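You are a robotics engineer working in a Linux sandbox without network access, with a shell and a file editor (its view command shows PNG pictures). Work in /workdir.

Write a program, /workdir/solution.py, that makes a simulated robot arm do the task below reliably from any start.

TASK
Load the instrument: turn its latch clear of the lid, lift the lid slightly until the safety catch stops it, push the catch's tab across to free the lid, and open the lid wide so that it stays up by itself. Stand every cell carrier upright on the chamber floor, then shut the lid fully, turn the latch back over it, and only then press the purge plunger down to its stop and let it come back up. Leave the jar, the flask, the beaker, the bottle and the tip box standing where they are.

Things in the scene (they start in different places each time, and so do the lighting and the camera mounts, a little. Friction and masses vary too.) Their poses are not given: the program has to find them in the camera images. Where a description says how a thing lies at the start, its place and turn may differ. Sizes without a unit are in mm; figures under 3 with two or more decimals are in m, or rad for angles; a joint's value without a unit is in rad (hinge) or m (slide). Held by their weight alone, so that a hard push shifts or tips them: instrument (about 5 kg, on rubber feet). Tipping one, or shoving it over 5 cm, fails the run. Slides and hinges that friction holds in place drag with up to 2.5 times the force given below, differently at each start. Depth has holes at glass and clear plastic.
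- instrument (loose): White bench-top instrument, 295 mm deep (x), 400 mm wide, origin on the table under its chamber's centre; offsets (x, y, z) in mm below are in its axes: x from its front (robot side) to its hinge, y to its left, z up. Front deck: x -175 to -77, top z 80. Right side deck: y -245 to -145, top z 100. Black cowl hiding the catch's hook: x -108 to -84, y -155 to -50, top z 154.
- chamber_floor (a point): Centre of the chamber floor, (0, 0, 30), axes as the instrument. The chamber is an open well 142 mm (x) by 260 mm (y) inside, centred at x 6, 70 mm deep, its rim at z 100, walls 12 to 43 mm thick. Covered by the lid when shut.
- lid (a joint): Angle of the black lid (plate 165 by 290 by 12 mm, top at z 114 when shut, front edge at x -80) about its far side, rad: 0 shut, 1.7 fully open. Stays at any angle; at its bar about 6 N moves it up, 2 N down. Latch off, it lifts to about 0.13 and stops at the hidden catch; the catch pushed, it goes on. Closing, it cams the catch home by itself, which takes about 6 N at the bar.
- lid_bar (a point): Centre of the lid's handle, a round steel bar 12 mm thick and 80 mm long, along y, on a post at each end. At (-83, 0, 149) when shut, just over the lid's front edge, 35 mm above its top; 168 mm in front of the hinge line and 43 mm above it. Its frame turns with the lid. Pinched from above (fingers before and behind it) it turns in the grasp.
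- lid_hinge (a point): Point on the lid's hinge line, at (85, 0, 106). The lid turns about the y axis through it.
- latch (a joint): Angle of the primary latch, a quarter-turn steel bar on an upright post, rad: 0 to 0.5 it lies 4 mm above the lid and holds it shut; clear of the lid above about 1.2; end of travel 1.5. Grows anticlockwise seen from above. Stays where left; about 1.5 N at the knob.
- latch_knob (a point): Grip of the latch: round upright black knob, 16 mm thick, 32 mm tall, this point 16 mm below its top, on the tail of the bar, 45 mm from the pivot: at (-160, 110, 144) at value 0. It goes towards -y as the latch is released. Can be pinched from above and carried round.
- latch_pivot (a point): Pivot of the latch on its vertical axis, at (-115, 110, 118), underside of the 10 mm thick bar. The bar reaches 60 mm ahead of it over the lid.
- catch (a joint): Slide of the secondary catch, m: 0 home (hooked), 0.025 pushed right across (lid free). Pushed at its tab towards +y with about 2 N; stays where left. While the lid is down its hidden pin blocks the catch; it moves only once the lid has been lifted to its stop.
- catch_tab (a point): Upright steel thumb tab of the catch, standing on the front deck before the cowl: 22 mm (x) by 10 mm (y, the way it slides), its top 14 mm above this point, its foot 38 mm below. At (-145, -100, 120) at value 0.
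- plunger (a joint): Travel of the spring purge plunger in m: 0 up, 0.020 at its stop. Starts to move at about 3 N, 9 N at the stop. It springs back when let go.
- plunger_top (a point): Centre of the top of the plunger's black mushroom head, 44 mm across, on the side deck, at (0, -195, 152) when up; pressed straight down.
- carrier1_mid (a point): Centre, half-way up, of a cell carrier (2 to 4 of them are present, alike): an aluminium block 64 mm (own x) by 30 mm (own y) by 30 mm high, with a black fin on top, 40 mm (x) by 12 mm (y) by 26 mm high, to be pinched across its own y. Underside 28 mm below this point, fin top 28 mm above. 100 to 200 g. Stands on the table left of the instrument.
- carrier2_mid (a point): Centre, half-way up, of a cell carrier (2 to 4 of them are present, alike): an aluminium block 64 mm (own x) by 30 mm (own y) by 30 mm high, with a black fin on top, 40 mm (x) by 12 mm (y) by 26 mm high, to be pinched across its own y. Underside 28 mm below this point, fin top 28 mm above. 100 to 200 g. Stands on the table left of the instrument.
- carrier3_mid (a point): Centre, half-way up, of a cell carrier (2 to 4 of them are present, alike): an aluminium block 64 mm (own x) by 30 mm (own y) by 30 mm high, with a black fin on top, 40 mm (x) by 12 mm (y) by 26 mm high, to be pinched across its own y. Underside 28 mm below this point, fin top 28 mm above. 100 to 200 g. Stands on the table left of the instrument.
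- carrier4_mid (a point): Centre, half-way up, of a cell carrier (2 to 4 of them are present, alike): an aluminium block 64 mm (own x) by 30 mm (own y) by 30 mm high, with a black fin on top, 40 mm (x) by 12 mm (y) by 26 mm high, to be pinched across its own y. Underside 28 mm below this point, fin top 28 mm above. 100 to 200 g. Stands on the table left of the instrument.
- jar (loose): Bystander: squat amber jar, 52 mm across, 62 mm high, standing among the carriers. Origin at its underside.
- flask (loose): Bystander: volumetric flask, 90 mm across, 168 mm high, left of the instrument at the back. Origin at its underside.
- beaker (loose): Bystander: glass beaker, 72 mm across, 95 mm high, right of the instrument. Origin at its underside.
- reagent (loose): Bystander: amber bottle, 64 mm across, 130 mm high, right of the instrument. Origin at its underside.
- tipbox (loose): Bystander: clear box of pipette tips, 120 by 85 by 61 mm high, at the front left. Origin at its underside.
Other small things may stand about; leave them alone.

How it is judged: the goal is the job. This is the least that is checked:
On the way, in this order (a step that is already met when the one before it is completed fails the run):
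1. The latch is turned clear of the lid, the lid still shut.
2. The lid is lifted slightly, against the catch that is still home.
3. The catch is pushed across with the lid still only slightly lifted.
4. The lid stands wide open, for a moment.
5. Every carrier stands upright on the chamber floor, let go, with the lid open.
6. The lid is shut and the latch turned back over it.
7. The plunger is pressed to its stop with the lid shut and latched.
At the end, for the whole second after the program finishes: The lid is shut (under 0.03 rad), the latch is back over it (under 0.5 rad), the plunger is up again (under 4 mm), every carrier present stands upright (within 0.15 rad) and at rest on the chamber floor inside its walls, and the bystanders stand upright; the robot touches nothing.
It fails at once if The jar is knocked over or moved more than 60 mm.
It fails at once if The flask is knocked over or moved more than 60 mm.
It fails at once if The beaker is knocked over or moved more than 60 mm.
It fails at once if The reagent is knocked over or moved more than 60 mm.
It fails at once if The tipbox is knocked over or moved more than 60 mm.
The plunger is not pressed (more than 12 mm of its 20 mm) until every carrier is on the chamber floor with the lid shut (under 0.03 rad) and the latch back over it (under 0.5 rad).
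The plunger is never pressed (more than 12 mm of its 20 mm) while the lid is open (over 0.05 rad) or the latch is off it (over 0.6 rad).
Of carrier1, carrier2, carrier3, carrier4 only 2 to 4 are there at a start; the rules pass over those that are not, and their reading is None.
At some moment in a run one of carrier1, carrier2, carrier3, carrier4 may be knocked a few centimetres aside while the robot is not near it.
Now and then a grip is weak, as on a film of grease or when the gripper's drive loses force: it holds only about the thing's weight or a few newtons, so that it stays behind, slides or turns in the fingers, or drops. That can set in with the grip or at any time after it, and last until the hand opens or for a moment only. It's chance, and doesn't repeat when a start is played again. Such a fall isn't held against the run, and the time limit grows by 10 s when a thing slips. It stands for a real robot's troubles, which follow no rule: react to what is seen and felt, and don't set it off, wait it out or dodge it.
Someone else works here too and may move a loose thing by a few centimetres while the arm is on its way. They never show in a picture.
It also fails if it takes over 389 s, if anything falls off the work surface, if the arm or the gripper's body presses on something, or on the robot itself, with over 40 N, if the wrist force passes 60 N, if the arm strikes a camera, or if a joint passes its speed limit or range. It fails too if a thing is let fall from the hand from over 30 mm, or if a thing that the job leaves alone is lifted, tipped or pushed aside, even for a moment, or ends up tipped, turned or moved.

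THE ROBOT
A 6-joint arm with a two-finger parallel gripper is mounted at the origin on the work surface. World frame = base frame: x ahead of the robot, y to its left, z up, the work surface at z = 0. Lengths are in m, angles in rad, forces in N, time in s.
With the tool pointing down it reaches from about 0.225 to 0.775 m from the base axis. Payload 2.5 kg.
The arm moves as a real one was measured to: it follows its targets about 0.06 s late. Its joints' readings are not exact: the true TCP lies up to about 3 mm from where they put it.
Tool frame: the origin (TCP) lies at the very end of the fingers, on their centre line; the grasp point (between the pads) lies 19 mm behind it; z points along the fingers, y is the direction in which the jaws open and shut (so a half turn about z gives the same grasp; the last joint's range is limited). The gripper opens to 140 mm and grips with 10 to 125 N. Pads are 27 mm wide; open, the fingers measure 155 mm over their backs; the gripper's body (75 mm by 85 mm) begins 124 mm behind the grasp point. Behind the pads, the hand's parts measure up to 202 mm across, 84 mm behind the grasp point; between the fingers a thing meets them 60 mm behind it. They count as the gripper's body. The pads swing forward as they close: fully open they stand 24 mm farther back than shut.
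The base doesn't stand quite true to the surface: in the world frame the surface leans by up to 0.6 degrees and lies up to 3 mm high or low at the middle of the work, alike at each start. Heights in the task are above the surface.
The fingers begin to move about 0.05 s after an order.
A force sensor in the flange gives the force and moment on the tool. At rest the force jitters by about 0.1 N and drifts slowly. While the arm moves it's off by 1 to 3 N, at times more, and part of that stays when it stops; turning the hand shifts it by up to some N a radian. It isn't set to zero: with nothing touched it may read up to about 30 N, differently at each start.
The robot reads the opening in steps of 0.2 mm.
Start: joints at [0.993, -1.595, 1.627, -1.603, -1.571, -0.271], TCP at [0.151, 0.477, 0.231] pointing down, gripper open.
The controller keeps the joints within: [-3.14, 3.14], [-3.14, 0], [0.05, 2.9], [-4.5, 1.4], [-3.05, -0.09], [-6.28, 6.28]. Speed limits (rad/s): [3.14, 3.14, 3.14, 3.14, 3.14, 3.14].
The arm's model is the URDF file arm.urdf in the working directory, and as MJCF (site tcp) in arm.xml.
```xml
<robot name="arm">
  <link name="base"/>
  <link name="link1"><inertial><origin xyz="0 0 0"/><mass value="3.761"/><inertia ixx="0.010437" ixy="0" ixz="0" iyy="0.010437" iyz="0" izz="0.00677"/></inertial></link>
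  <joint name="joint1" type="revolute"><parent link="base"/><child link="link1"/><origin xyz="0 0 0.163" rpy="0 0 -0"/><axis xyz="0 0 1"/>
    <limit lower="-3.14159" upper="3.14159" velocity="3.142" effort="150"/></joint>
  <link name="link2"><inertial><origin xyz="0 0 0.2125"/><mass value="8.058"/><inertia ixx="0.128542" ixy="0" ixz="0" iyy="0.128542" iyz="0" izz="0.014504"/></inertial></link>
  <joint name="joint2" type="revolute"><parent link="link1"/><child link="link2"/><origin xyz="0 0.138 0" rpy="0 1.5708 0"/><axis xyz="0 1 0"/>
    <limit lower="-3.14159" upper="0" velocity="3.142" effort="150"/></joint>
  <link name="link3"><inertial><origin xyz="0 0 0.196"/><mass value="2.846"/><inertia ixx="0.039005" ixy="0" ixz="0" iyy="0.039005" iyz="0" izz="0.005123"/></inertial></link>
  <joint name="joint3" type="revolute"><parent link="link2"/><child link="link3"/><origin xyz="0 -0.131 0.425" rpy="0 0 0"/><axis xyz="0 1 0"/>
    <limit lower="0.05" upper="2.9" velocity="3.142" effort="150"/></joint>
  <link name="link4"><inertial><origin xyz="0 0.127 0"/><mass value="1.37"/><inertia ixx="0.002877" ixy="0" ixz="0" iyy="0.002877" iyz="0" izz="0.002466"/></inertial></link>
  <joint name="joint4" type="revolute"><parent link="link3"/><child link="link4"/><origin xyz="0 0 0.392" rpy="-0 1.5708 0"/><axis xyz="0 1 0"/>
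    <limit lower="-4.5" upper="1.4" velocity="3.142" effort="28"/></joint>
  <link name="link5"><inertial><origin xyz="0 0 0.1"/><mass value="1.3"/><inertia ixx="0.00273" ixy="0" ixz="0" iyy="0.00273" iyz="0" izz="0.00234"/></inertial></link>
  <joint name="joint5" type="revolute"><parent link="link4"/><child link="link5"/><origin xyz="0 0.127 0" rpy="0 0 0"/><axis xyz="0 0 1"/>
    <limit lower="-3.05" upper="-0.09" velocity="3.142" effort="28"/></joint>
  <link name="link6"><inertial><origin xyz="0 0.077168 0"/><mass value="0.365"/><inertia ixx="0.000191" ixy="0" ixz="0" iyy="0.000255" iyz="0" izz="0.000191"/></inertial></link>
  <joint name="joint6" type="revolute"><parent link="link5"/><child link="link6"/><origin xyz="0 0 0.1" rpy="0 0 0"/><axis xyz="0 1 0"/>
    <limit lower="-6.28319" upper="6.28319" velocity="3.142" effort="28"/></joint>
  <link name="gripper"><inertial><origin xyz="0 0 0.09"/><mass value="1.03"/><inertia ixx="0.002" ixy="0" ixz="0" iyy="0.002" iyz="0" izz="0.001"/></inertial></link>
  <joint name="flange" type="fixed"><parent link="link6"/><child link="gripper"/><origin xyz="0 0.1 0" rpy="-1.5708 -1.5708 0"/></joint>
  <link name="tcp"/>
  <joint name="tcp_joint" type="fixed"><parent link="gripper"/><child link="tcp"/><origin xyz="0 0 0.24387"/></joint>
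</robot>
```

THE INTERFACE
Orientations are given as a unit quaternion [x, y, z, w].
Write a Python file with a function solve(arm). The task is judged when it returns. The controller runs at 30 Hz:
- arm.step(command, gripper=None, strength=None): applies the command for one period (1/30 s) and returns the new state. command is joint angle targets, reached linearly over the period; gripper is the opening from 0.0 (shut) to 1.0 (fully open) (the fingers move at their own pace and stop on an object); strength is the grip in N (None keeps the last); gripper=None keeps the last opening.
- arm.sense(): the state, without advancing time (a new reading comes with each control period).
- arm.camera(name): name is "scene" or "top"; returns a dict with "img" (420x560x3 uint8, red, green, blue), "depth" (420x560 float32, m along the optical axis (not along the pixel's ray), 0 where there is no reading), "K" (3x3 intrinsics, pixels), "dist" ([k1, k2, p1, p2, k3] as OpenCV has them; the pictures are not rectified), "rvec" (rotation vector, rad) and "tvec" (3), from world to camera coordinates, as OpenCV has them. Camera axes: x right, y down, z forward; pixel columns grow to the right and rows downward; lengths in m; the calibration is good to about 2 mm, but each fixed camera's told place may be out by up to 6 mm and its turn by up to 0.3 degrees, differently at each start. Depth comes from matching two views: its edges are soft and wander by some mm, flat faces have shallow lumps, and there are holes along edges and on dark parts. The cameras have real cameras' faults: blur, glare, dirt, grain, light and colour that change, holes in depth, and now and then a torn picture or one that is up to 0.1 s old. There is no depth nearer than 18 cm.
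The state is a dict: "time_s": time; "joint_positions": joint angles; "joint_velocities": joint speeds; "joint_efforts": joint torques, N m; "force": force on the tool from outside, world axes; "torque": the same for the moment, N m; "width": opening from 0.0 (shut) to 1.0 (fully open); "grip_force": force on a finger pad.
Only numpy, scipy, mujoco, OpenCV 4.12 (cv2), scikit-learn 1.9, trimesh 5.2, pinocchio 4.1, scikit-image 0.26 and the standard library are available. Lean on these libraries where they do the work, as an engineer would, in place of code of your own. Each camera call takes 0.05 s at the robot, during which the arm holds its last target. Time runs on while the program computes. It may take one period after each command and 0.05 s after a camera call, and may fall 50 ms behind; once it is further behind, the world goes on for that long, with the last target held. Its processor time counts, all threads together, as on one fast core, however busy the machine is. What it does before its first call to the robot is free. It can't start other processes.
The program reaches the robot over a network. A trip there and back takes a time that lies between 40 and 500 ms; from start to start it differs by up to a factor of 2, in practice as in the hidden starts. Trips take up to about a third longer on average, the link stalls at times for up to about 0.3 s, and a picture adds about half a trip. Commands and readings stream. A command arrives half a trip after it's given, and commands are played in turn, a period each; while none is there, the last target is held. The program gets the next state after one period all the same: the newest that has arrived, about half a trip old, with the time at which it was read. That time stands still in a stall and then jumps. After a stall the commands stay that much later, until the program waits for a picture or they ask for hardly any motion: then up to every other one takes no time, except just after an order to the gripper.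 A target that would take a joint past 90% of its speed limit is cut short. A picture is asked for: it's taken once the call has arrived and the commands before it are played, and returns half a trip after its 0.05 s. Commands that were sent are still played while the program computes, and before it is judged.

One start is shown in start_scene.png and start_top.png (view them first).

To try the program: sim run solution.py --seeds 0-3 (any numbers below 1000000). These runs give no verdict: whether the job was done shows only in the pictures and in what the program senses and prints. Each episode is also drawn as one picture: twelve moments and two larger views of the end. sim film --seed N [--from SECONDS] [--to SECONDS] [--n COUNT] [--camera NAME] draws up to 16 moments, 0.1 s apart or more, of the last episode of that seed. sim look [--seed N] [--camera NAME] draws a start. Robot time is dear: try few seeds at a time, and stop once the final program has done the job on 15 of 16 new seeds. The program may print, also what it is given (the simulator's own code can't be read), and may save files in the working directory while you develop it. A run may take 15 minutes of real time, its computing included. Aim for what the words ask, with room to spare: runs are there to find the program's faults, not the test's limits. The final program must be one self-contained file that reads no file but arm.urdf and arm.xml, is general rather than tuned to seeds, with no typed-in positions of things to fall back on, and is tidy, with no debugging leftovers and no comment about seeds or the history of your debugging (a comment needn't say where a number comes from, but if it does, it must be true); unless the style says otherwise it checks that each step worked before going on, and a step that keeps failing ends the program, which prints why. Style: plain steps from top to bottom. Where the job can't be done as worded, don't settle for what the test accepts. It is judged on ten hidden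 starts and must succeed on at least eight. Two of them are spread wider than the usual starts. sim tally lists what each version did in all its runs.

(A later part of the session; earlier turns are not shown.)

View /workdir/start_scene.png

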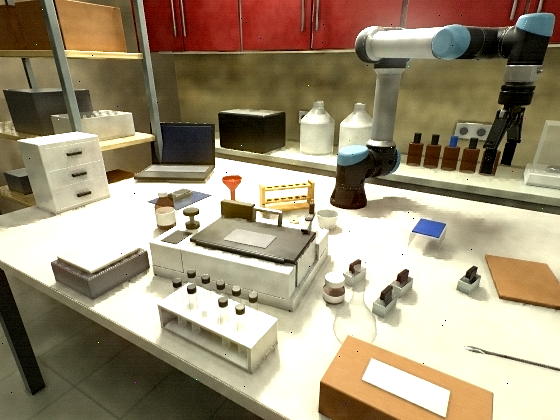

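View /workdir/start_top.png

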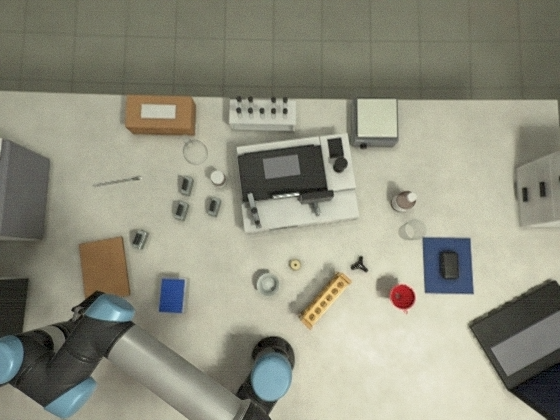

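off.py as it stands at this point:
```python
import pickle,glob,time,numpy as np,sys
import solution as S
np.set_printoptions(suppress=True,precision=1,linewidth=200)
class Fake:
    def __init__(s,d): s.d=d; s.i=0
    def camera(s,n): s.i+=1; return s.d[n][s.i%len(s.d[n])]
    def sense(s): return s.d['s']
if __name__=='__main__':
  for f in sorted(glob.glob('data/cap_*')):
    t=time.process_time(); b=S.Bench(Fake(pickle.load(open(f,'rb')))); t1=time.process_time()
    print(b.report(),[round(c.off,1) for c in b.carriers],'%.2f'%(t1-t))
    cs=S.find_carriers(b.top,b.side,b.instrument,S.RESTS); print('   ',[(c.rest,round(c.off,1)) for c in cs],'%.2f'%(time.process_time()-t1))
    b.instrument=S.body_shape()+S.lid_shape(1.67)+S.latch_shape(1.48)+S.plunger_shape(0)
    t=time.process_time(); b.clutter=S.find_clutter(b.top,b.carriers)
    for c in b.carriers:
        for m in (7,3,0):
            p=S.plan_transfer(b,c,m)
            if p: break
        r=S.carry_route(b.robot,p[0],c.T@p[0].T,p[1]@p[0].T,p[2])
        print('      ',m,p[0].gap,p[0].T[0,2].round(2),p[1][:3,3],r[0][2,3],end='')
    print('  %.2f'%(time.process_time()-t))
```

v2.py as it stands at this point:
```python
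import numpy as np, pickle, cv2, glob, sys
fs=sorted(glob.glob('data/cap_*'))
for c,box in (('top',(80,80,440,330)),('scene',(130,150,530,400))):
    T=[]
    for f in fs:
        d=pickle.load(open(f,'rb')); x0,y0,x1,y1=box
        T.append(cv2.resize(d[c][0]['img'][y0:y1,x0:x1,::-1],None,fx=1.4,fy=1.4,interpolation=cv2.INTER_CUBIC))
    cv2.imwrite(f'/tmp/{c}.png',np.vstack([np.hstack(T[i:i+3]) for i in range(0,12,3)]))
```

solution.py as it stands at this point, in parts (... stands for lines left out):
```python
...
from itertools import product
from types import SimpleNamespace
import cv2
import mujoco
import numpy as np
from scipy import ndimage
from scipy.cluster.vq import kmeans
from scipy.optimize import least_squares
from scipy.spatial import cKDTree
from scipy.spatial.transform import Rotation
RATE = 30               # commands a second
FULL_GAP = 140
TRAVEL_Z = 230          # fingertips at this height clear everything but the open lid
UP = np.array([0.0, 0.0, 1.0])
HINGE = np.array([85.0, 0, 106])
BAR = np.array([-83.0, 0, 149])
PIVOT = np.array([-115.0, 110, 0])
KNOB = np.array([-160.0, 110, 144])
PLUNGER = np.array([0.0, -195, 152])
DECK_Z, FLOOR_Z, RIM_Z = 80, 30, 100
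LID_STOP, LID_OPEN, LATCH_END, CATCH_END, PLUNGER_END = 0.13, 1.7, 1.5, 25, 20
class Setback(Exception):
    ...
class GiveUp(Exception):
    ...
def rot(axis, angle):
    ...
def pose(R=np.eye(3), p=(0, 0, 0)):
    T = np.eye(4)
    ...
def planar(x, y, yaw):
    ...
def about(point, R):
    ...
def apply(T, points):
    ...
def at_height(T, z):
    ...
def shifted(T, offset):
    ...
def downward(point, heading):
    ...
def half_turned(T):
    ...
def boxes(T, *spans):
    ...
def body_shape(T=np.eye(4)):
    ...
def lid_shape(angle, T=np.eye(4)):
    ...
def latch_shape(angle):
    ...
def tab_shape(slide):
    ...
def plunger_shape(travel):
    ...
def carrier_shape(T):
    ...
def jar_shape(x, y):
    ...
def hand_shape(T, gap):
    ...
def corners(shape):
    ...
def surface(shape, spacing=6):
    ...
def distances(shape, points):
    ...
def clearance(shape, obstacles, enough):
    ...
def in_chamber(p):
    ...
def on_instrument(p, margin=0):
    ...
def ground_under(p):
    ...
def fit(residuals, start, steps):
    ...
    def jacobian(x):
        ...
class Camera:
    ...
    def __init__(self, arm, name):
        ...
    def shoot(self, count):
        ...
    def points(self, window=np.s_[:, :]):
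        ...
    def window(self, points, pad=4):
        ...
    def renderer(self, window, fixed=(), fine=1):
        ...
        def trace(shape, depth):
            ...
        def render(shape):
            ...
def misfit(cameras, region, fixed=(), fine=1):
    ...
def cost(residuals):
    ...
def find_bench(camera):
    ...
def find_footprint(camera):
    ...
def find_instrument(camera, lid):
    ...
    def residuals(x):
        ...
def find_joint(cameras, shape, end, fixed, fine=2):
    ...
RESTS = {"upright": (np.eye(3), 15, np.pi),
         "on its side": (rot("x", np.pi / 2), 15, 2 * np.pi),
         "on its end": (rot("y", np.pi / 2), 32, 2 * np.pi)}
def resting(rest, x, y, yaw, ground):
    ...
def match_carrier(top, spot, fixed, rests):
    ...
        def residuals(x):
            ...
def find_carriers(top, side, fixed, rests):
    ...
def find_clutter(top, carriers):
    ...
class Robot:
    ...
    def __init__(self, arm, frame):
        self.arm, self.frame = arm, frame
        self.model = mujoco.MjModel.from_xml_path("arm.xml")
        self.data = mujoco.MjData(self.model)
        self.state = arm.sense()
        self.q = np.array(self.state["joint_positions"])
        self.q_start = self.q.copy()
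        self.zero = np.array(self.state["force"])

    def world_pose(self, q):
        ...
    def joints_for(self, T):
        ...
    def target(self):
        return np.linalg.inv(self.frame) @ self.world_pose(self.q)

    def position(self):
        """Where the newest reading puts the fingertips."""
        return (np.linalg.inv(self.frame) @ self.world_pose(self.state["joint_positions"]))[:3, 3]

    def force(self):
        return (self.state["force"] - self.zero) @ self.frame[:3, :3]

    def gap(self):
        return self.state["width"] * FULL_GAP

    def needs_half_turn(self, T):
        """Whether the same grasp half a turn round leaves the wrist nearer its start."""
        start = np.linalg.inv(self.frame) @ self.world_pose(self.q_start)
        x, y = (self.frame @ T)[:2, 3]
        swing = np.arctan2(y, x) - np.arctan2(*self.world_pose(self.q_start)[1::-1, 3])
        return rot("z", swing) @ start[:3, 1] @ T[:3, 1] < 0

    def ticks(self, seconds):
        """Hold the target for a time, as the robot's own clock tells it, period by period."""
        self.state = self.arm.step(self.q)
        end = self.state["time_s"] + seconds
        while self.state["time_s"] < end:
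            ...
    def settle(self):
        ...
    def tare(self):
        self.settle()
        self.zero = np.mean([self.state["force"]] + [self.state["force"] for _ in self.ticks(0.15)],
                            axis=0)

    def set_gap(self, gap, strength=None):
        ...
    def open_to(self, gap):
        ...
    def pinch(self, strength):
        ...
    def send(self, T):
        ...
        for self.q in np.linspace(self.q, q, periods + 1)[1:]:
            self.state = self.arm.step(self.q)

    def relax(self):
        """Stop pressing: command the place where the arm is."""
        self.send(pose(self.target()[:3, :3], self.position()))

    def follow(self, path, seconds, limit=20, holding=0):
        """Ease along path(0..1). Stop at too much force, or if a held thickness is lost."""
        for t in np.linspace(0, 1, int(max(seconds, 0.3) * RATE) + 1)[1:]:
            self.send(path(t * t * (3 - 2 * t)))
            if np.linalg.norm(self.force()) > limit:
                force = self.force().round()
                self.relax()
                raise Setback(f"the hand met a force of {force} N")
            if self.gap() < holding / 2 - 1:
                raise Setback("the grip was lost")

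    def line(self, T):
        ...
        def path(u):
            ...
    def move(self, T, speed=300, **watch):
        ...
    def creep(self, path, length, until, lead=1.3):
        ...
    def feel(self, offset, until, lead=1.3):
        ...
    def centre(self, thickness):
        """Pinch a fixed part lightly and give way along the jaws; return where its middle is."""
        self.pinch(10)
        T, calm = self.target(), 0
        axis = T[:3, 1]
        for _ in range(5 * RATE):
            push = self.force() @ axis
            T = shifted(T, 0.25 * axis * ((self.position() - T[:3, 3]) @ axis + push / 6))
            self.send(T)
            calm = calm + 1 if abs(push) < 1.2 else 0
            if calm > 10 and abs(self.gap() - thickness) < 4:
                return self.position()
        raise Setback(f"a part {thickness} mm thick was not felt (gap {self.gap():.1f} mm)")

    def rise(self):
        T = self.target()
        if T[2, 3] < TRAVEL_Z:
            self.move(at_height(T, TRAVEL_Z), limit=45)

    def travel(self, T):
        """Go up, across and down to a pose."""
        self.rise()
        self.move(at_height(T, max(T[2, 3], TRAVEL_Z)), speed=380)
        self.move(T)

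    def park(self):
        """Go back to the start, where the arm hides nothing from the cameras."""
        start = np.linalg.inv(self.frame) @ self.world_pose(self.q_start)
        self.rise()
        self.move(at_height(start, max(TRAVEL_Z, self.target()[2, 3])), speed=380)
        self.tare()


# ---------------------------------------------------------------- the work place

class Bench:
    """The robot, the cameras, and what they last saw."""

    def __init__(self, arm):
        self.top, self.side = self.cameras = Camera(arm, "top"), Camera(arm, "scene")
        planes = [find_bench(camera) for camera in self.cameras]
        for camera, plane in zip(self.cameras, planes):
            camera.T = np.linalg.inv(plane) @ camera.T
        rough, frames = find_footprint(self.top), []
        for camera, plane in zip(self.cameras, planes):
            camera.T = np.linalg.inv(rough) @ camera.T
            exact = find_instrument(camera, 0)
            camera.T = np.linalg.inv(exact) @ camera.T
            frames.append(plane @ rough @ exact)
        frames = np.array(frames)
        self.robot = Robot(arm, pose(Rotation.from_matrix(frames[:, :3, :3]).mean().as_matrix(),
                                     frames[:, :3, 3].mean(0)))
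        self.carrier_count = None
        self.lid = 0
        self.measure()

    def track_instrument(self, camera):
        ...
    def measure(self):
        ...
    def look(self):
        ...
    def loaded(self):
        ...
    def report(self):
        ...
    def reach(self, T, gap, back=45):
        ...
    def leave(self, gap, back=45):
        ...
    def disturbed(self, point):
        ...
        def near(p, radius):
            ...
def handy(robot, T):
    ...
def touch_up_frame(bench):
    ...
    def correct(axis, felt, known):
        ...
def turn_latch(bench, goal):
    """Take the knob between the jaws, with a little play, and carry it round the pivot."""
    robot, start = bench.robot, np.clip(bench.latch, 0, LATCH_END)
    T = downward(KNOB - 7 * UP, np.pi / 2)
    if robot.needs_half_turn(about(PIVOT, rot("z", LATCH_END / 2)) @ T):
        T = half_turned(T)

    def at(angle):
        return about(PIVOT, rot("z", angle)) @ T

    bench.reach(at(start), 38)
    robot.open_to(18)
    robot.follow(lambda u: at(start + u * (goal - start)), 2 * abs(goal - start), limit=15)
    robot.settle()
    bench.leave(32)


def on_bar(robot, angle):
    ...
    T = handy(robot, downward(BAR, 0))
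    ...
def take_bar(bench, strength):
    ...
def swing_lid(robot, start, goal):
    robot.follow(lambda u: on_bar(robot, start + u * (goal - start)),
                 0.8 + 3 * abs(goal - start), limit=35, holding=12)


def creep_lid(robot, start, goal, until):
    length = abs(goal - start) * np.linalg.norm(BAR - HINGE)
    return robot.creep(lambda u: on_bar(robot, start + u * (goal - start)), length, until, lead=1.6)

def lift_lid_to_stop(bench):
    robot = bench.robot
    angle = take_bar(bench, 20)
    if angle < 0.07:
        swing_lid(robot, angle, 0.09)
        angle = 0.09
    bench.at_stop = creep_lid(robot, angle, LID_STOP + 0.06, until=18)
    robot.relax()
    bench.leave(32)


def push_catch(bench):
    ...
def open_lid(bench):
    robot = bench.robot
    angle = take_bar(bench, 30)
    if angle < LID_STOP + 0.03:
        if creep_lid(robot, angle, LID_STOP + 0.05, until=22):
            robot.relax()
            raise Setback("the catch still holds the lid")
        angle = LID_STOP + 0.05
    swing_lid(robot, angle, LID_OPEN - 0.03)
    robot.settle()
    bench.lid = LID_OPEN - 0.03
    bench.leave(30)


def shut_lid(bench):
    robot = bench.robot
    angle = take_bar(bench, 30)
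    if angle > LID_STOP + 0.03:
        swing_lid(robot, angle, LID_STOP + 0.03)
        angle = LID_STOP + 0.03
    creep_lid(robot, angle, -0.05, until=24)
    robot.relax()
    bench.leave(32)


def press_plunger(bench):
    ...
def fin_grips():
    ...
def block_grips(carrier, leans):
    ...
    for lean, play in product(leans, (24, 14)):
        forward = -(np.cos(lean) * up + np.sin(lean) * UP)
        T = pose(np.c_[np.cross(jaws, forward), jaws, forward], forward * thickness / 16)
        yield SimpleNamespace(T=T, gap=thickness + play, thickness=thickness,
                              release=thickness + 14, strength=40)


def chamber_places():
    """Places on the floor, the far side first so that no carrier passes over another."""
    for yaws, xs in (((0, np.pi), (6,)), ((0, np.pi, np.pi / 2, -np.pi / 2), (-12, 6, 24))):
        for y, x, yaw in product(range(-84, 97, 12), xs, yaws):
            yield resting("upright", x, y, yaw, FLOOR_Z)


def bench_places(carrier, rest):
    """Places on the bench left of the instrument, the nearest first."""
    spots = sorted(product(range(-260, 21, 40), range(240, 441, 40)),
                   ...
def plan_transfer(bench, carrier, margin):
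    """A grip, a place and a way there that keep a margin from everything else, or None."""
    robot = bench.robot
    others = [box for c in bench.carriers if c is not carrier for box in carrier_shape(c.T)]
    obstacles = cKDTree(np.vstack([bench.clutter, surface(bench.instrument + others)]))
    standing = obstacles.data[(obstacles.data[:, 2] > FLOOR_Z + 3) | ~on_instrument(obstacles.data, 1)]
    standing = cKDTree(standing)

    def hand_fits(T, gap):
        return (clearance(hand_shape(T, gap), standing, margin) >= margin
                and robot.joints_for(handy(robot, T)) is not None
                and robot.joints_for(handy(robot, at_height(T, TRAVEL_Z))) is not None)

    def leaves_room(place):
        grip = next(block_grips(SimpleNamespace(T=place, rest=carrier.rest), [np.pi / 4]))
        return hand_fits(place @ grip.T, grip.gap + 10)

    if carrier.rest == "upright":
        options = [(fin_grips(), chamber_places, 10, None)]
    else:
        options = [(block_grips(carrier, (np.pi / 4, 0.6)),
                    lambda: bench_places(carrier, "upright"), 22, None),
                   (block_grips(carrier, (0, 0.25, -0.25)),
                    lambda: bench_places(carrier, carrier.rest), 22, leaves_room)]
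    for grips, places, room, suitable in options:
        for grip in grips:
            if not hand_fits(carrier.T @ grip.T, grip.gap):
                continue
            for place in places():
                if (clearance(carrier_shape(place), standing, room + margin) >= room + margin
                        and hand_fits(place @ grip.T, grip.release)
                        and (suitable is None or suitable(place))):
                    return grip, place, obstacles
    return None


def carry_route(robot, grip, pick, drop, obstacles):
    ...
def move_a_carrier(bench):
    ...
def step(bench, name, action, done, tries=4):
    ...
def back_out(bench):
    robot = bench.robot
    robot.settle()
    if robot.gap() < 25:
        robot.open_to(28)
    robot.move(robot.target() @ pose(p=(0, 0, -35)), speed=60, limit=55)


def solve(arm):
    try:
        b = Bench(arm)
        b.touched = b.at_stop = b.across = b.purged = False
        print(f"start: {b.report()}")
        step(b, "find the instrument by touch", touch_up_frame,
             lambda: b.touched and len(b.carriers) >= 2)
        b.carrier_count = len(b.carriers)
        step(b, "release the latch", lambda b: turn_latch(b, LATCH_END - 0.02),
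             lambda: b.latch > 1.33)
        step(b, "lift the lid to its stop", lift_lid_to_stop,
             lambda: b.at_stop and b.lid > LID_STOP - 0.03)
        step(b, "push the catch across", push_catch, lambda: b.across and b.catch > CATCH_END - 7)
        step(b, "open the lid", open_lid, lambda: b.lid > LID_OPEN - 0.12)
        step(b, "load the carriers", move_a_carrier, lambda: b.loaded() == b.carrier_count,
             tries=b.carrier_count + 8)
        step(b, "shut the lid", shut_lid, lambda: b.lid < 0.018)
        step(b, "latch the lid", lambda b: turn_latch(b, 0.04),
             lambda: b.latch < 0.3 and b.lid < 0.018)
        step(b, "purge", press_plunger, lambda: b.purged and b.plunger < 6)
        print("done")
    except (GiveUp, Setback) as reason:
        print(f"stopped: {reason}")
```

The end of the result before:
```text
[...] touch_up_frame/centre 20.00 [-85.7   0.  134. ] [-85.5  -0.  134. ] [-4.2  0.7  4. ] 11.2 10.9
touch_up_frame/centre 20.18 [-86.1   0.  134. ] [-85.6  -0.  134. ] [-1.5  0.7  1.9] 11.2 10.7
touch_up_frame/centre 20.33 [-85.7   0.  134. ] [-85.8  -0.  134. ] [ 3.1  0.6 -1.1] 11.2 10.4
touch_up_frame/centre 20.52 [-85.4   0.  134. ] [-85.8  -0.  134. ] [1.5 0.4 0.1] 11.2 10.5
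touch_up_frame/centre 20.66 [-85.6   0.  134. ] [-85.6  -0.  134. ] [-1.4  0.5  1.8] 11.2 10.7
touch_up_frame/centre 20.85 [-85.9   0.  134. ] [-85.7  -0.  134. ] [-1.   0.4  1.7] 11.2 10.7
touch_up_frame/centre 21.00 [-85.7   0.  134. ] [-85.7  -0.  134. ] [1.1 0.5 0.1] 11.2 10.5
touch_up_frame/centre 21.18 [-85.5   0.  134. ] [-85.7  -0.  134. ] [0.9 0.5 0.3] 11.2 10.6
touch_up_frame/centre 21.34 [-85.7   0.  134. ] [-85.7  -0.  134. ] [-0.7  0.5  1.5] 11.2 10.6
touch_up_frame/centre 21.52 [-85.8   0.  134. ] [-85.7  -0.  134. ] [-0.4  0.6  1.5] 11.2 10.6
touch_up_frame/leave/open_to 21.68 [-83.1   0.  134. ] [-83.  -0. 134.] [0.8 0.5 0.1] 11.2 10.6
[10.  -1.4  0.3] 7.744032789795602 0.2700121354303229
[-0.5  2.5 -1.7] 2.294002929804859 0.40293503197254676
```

```bash
cd /workdir; cat > ed.py <<'E'
def edit(*pairs):
    s=open('solution.py').read()
    for a,b in zip(pairs[::2],pairs[1::2]):
        assert s.count(a)==1,(s.count(a),a)
        s=s.replace(a,b)
    open('solution.py','w').write(s)
    open('dbg.py','w').write(s+open('dbg_tail.py').read())
E
python - <<'E'
from ed import edit
edit('''        self.zero = np.array(self.state["force"])
''','''        self.tares = []
        self.tare_with(self.state["force"])
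''',
'''    def force(self):
        return (self.state["force"] - self.zero) @ self.frame[:3, :3]
''','''    def force(self):
        turn = self.world_pose(self.state["joint_positions"])[:3, :3]
        return (self.state["force"] - self.zero - turn @ self.turning_zero) @ self.frame[:3, :3]
''',
'''        self.zero = np.mean([self.state["force"]] + [self.state["force"] for _ in self.ticks(0.15)],
                            axis=0)
''','''        self.tare_with(np.mean([self.state["force"] for _ in self.ticks(0.15)], axis=0))

    def tare_with(self, reading):
        """Zero the sensor. Part of its offset turns with the hand; the tares so far tell which."""
        turn = self.world_pose(self.state["joint_positions"])[:3, :3]
        self.tares.append((turn, reading))
        turns, readings = (np.concatenate(np.diff(part, axis=0, prepend=[part[0]]))
                           for part in zip(*self.tares))
        self.turning_zero = np.linalg.solve(turns.T @ turns + 0.03 * np.eye(3), turns.T @ readings)
        self.zero = reading - turn @ self.turning_zero
''',
'''def follow(self, path, seconds, limit=20, holding=0)''','''def follow(self, path, seconds, limit=25, holding=0)''',
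'''            T = shifted(T, 0.25 * axis * ((self.position() - T[:3, 3]) @ axis + push / 6))
''','''            spare = max(0, self.gap() - thickness - 1) / 2
            middle = self.position() + axis * (push / 20 + spare * np.clip(push / 15, -1, 1))
            T = shifted(T, 0.4 * axis * ((middle - T[:3, 3]) @ axis))
''',
'''calm + 1 if abs(push) < 1.2 else 0''','''calm + 1 if abs(push) < 2 else 0''',
'''    def rise(self):
        T = self.target()
        if T[2, 3] < TRAVEL_Z:
            self.move(at_height(T, TRAVEL_Z), limit=45)

    def travel(self, T):
        """Go up, across and down to a pose."""
        self.rise()
        self.move(at_height(T, max(T[2, 3], TRAVEL_Z)), speed=380)
        self.move(T)

    def park(self):
        """Go back to the start, where the arm hides nothing from the cameras."""
        start = np.linalg.inv(self.frame) @ self.world_pose(self.q_start)
        self.rise()
        self.move(at_height(start, max(TRAVEL_Z, self.target()[2, 3])), speed=380)
        self.tare()
''','''    def travel(self, T):
        """Go up, across and down to a pose."""
        z = max(TRAVEL_Z, T[2, 3], self.target()[2, 3])
        self.move(at_height(self.target(), z), limit=45)
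        self.move(at_height(T, z), speed=380, limit=45)
        self.move(T, limit=45)

    def park(self):
        """Go back to the start, where the arm hides nothing from the cameras."""
        self.travel(at_height(self.start_pose(), TRAVEL_Z))
        wound, T = self.q_start[5] - self.q[5], self.target()
        if abs(wound) > 1:
            self.follow(lambda u: T @ pose(rot("z", u * wound)), abs(wound) / 1.3)
        self.tare()
''',
'''    def needs_half_turn(self, T):
        """Whether the same grasp half a turn round leaves the wrist nearer its start."""
        start = np.linalg.inv(self.frame) @ self.world_pose(self.q_start)
        x, y = (self.frame @ T)[:2, 3]
        swing = np.arctan2(y, x) - np.arctan2(*self.world_pose(self.q_start)[1::-1, 3])
        return rot("z", swing) @ start[:3, 1] @ T[:3, 1] < 0
''','''    def start_pose(self):
        return np.linalg.inv(self.frame) @ self.world_pose(self.q_start)

    def needs_half_turn(self, T):
        """Whether the same grasp half a turn round needs less turning from the start."""
        return self.start_pose()[:3, 1] @ T[:3, 1] < 0
''',
'turn_latch(b, LATCH_END - 0.02)','turn_latch(b, LATCH_END + 0.02)',
'turn_latch(b, 0.04)','turn_latch(b, 0)',
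'''2 * abs(goal - start), limit=15)''','''2 * abs(goal - start), limit=22)''',
'''    robot.follow(lambda u: on_bar(robot, start + u * (goal - start)),
                 0.8 + 3 * abs(goal - start), limit=35, holding=12)


def creep_lid(robot, start, goal, until):
    length = abs(goal - start) * np.linalg.norm(BAR - HINGE)
    return robot.creep(lambda u: on_bar(robot, start + u * (goal - start)), length, until, lead=1.6)
''','''    """Carry the bar round the hinge, giving way to any force along the radius."""
    offset = (robot.target() - on_bar(robot, start))[:3, 3]

    def path(u):
        angle = start + u * (goal - start)
        outward = rot("y", angle) @ (BAR - HINGE) / np.linalg.norm(BAR - HINGE)
        offset[:] += outward * (robot.force() @ outward) * 0.12 / RATE
        return shifted(on_bar(robot, angle), offset)

    robot.follow(path, 0.8 + 3.5 * abs(goal - start), limit=42, holding=12)


def creep_lid(robot, start, goal, until):
    """Move the lid slowly until a force is met; the lead is what the arm yields at that force."""
    offset = (robot.target() - on_bar(robot, start))[:3, 3]
    length = abs(goal - start) * np.linalg.norm(BAR - HINGE)
    return robot.creep(lambda u: shifted(on_bar(robot, start + u * (goal - start)), offset),
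                       length, until, lead=0.8 + until / 11)
''',
'''    angle = take_bar(bench, 20)
    if angle < 0.07:
        swing_lid(robot, angle, 0.09)
        angle = 0.09
    bench.at_stop = creep_lid(robot, angle, LID_STOP + 0.06, until=18)
''','''    angle = take_bar(bench, 30)
    if angle < 0.07:
        swing_lid(robot, angle, 0.1)
        angle = 0.1
        bench.lid_drag = np.clip(-robot.force()[2], 6, 15)
    bench.at_stop = creep_lid(robot, angle, LID_STOP + 0.06, until=bench.lid_drag + 6)
''',
'''LID_STOP + 0.05, until=22):''','''LID_STOP + 0.05, until=bench.lid_drag + 9):''',
'''        self.lid = 0
''','''        self.lid, self.lid_drag = 0, 12
''',
'''def chamber_places():
    """Places on the floor, the far side first so that no carrier passes over another."""
    for yaws, xs in (((0, np.pi), (6,)), ((0, np.pi, np.pi / 2, -np.pi / 2), (-12, 6, 24))):
        for y, x, yaw in product(range(-84, 97, 12), xs, yaws):
''','''def chamber_places(carrier):
    """Places on the floor, the far side first so that no carrier passes over another."""
    turns = sorted((0, np.pi), key=lambda yaw: -np.cos(yaw - carrier.x[2]))
    for yaws, xs in ((turns, (6,)), (turns + [np.pi / 2, -np.pi / 2], (-15, 6, 27))):
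        for y, x, yaw in product(range(-85, 101, 5), xs, yaws):
''',
'''(fin_grips(), chamber_places, 10, None)''','''(fin_grips(), lambda: chamber_places(carrier), 10, None)''',
'''    robot.move(robot.target() @ pose(p=(0, 0, -35)), speed=60, limit=55)
''','''    if robot.target()[2, 3] < TRAVEL_Z - 1 or robot.target()[0, 3] > -100:
        robot.move(robot.target() @ pose(p=(0, 0, -45)), speed=60, limit=55)
''')
E
sed -i 's/(st\[.force.\]-r.zero)@r.frame\[:3,:3\]/(st["force"]-r.zero-r.world_pose(st["joint_positions"])[:3,:3]@r.turning_zero)@r.frame[:3,:3]/' dbg_tail.py; cat solution.py dbg_tail.py > dbg.py
python - <<'E'
import off,pickle,glob,solution as S,numpy as np
b=S.Bench(off.Fake(pickle.load(open(sorted(glob.glob('data/cap_*'))[4],'rb'))))
print([(c.rest,c.T[:3,3],c.off) for c in S.find_carriers(b.top,b.side,b.instrument,S.RESTS)])
E
time sim run dbg.py --seeds 0,8,9,11 > r1.txt; cut -c1-260 r1.txt | sed 's/carrier upright at/U/g'
```

```text
[('upright', array([-242.9,  260.9,   15. ]), np.float32(2.885373)), ('upright', array([-58.4, 448.8,  15. ]), np.float32(2.937165)), ('on its end', array([-376.6,  835. ,   32. ]), np.float32(7.232631)), ('on its end', array([-451.1,  823. ,   32. ]), np.float32(7.586893))]
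seed 0: ran (207.72 s, 4.91 s of it while the program computed)
  peaks (forces smoothed over 0.04 s; joint_speed as a share of its limit): {'wrist_N': 30.03, 'joint_speed': 0.59}; upsets: ['carrier2 knocked at 51.0 s']
  printed:
    start: lid -0.003, latch 0.10, catch -1 mm, plunger 4 mm; U [-145.  313.   15.]; U [-114.  400.   15.]; U [-282.  240.   15.]
      z corrected by -6.0 mm
      x corrected by -2.7 mm
      y corrected by 0.3 mm
     29.7 s  find the instrument by touch: lid -0.003, latch 0.11, catch -0 mm, plunger 4 mm; U [-114.  400.   15.]; U [-283.  240.   15.]; U [-145.  313.   15.]
     42.4 s  release the latch: lid -0.005, latch 1.48, catch -0 mm, plunger 4 mm
     56.9 s  lift the lid to its stop: lid 0.121, latch 1.50, catch -2 mm, plunger 2 mm
     69.4 s  push the catch across: lid 0.126, latch 1.49, catch 23 mm, plunger 4 mm
     88.5 s  open the lid: lid 1.671, latch 1.50, catch 23 mm, plunger 4 mm; U [-180.  398.   15.]; U [-282.  240.   15.]; U [-145.  312.   15.]
      set down 1.4 mm above the expected height
    111.1 s  load the carriers: lid 1.667, latch 1.50, catch 25 mm, plunger 2 mm; U [-180.  398.   15.]; U [  5. -85.  45.]; U [-282.  240.   15.]
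      set down 1.5 mm above the expected height
    133.0 s  load the carriers: lid 1.670, latch 1.48, catch 23 mm, plunger 4 mm; U [-180.  398.   15.]; U [  4. -86.  45.]; U [  2. -33.  45.]
      set down 1.6 mm above the expected height
    155.0 s  load the carriers: lid 1.668, latch 1.50, catch 23 mm, plunger 3 mm; U [  4. -86.  45.]; U [  2. -34.  45.]; U [ 4. 15. 45.]
    177.2 s  shut the lid: lid -0.003, latch 1.50, catch -0 mm, plunger 5 mm
    189.6 s  latch the lid: lid -0.003, latch 0.00, catch -1 mm, plunger 5 mm
      the plunger stopped after 19.5 mm
    204.5 s  purge: lid -0.001, latch 0.04, catch -1 mm, plunger 2 mm
    done
    logs/229197365.pkl
seed 8: ran (218.0 s, 5.0 s of it while the program computed)
  peaks (forces smoothed over 0.04 s; joint_speed as a share of its limit): {'wrist_N': 33.47, 'joint_speed': 0.6}; upsets: ['carrier4 knocked at 16.6 s', 'carrier1 was moved 16 mm at 92.1 s']
  printed:
    start: lid -0.000, latch 0.07, catch -1 mm, plunger -0 mm; U [-222.  430.   15.]; U [-62. 353.  15.]; U [ 97. 374.  15.]; U [-155.  333.   15.]
      z corrected by -1.0 mm
      x corrected by -4.9 mm
      y corrected by 1.7 mm
     29.2 s  find the instrument by touch: lid -0.003, latch 0.05, catch -2 mm, plunger 1 mm; U [ 97. 373.  15.]; U [-62. 353.  15.]; U [-155.  333.   15.]
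     41.8 s  release the latch: lid -0.003, latch 1.50, catch -3 mm, plunger -1 mm
     55.0 s  lift the lid to its stop: lid 0.126, latch 1.50, catch -2 mm, plunger 0 mm
     68.4 s  push the catch across: lid 0.127, latch 1.50, catch 26 mm, plunger 2 mm
     87.3 s  open the lid: lid 1.674, latch 1.49, catch 27 mm, plunger 1 mm; U [ 97. 374.  15.]; U [-155.  333.   15.]; U [-63. 354.  15.]
      setback: something was moved while the arm was on its way
     96.8 s  load the carriers: lid 1.673, latch 1.49, catch 26 mm, plunger 0 mm; U [ 97. 373.  15.]; U [-53. 365.  15.]; U [-155.  333.   15.]
      set down -3.7 mm above the expected height
    120.5 s  load the carriers: lid 1.675, latch 1.50, catch 26 mm, plunger 0 mm; U [-52. 365.  15.]; U [ 97. 373.  15.]; U [  4. -86.  45.]
      set down -0.6 mm above the expected height
    141.6 s  load the carriers: lid 1.674, latch 1.50, catch 28 mm, plunger 0 mm; U [ 97. 373.  15.]; U [  4. -88.  45.]; U [  5. -38.  45.]
      set down -0.3 mm above the expected height
    163.9 s  load the carriers: lid 1.674, latch 1.50, catch 26 mm, plunger 0 mm; U [  3. -88.  45.]; U [ 5.  9. 45.]; U [  5. -37.  45.]
    185.5 s  shut the lid: lid -0.004, latch 1.50, catch -0 mm, plunger 0 mm
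    197.8 s  latch the lid: lid -0.001, latch 0.01, catch 2 mm, plunger 0 mm
      the plunger stopped after 21.0 mm
    215.0 s  purge: lid -0.005, latch 0.04, catch 1 mm, plunger 0 mm
    done
    logs/229222191.pkl
seed 9: ran (220.58 s, 4.36 s of it while the program computed)
  peaks (forces smoothed over 0.04 s; joint_speed as a share of its limit): {'wrist_N': 31.62, 'joint_speed': 0.63}; upsets: ['carrier4 knocked at 41.8 s', 'carrier1 was moved 22 mm at 86.6 s']
  printed:
    start: lid -0.000, latch 0.24, catch -1 mm, plunger 1 mm; U [-123.  341.   15.]; U [-95. 469.  15.]; U [-248.  521.   15.]; U [ 22. 442.  15.]
      z corrected by 2.9 mm
      x corrected by -3.1 mm
      y corrected by -0.6 mm
     26.1 s  find the instrument by touch: lid 0.000, latch 0.22, catch -0 mm, plunger 1 mm; U [-95. 469.  15.]; U [ 21. 442.  15.]; U [-123.  341.   15.]; U [-248.  521.   15.]
     38.4 s  release the latch: lid -0.003, latch 1.52, catch -1 mm, plunger 3 mm
     51.2 s  lift the lid to its stop: lid 0.128, latch 1.52, catch -2 mm, plunger 1 mm
     64.2 s  push the catch across: lid 0.126, latch 1.50, catch 25 mm, plunger 4 mm
     83.0 s  open the lid: lid 1.676, latch 1.50, catch 27 mm, plunger 3 mm; U [-95. 469.  15.]; U [-172.  389.   15.]; U [ 22. 442.  15.]; U [-248.  521.   15.]
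      set down 0.4 mm above the expected height
    104.0 s  load the carriers: lid 1.675, latch 1.50, catch 26 mm, plunger 1 mm; U [-115.  459.   15.]; U [  3. -88.  45.]; U [ 21. 442.  15.]; U [-248.  521.   15.]
      set down -5.5 mm above the expected height
    125.2 s  load the carriers: lid 1.675, latch 1.52, catch 25 mm, plunger 3 mm; U [-116.  459.   15.]; U [  2. -88.  45.]; U [-249.  521.   15.]; U [  7. -36.  45.]
      set down 0.6 mm above the expected height
    145.3 s  load the carriers: lid 1.675, latch 1.51, catch 27 mm, plunger 4 mm; U [  3. -88.  45.]; U [ 8. 16. 45.]; U [  5. -36.  45.]; U [-249.  521.   15.]
      set down 0.2 mm above the expected height
    167.9 s  load the carriers: lid 1.675, latch 1.50, catch 26 mm, plunger 1 mm; U [ 7. 17. 45.]; U [ 7. 70. 45.]; U [  3. -88.  45.]; U [  7. -35.  45.]
    188.9 s  shut the lid: lid -0.000, latch 1.52, catch 0 mm, plunger 3 mm
    201.1 s  latch the lid: lid 0.000, latch 0.04, catch 2 mm, plunger 3 mm
      the plunger stopped after 20.3 mm
    217.8 s  purge: lid 0.001, latch 0.03, catch 1 mm, plunger 1 mm
    done
    logs/229231577.pkl
seed 11: ran (236.37 s, 9.7 s of it while the program computed)
  peaks (forces smoothed over 0.04 s; joint_speed as a share of its limit): {'wrist_N': 30.22, 'joint_speed': 0.61}; upsets: ['carrier3 knocked at 24.8 s']
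  printed:
    start: lid -0.000, latch 0.27, catch -1 mm, plunger 4 mm; U [-187.  393.   15.]; U [-231.  564.   15.]; U [-181.  286.   15.]; U [-55. 313.  15.]
      z corrected by -4.1 mm
      x corrected by 1.2 mm
      y corrected by 2.4 mm
     29.8 s  find the instrument by touch: lid -0.001, latch 0.20, catch -1 mm, plunger 3 mm; U [-134.  309.   15.]; U [-186.  393.   15.]; U [-231.  564.   15.]; U [-56. 313.  15.]
     42.8 s  release the latch: lid -0.000, latch 1.55, catch 0 mm, plunger 4 mm
     56.9 s  lift the lid to its stop: lid 0.130, latch 1.53, catch -1 mm, plunger 5 mm
     70.3 s  push the catch across: lid 0.131, latch 1.55, catch 24 mm, plunger 6 mm
     89.5 s  open the lid: lid 1.665, latch 1.56, catch 23 mm, plunger 6 mm; U [-230.  564.   15.]; U [-134.  309.   15.]; U [-186.  393.   15.]; U [-55. 313.  15.]
      set down -0.3 mm above the expected height
    113.2 s  load the carriers: lid 1.665, latch 1.54, catch 23 mm, plunger 4 mm; U [  7. -85.  45.]; U [-132.  308.   15.]; U [-186.  394.   15.]; U [-230.  564.   15.]
      set down 0.1 mm above the expected height
    135.4 s  load the carriers: lid 1.667, latch 1.53, catch 24 mm, plunger 4 mm; U [-187.  393.   15.]; U [  8. -85.  45.]; U [-231.  564.   15.]; U [  4. -34.  45.]
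      set down 0.2 mm above the expected height
    158.6 s  load the carriers: lid 1.664, latch 1.53, catch 23 mm, plunger 4 mm; U [  6. -85.  45.]; U [ 6. 15. 45.]; U [-230.  564.   15.]; U [  3. -33.  45.]
      set down 5.4 mm above the expected height
    180.9 s  load the carriers: lid 1.665, latch 1.53, catch 26 mm, plunger 3 mm; U [ 7. 15. 45.]; U [  8. -86.  45.]; U [  3. -34.  45.]; U [ 6. 70. 45.]
    203.7 s  shut the lid: lid -0.001, latch 1.57, catch 1 mm, plunger 4 mm
    216.1 s  latch the lid: lid 0.000, latch 0.06, catch 0 mm, plunger 7 mm
      the plunger stopped after 20.3 mm
    233.3 s  purge: lid -0.001, latch 0.04, catch 0 mm, plunger 4 mm
    done
    logs/229253666.pkl
seed 0 drawn, picture: /workdir/pics/film_19_0.png
seed 8 drawn, picture: /workdir/pics/film_19_8.png
seed 9 drawn, picture: /workdir/pics/film_19_9.png
seed 11 drawn, picture: /workdir/pics/film_19_11.png
4 run

real	6m27.945s
user	0m0.034s
sys	0m0.004s
```

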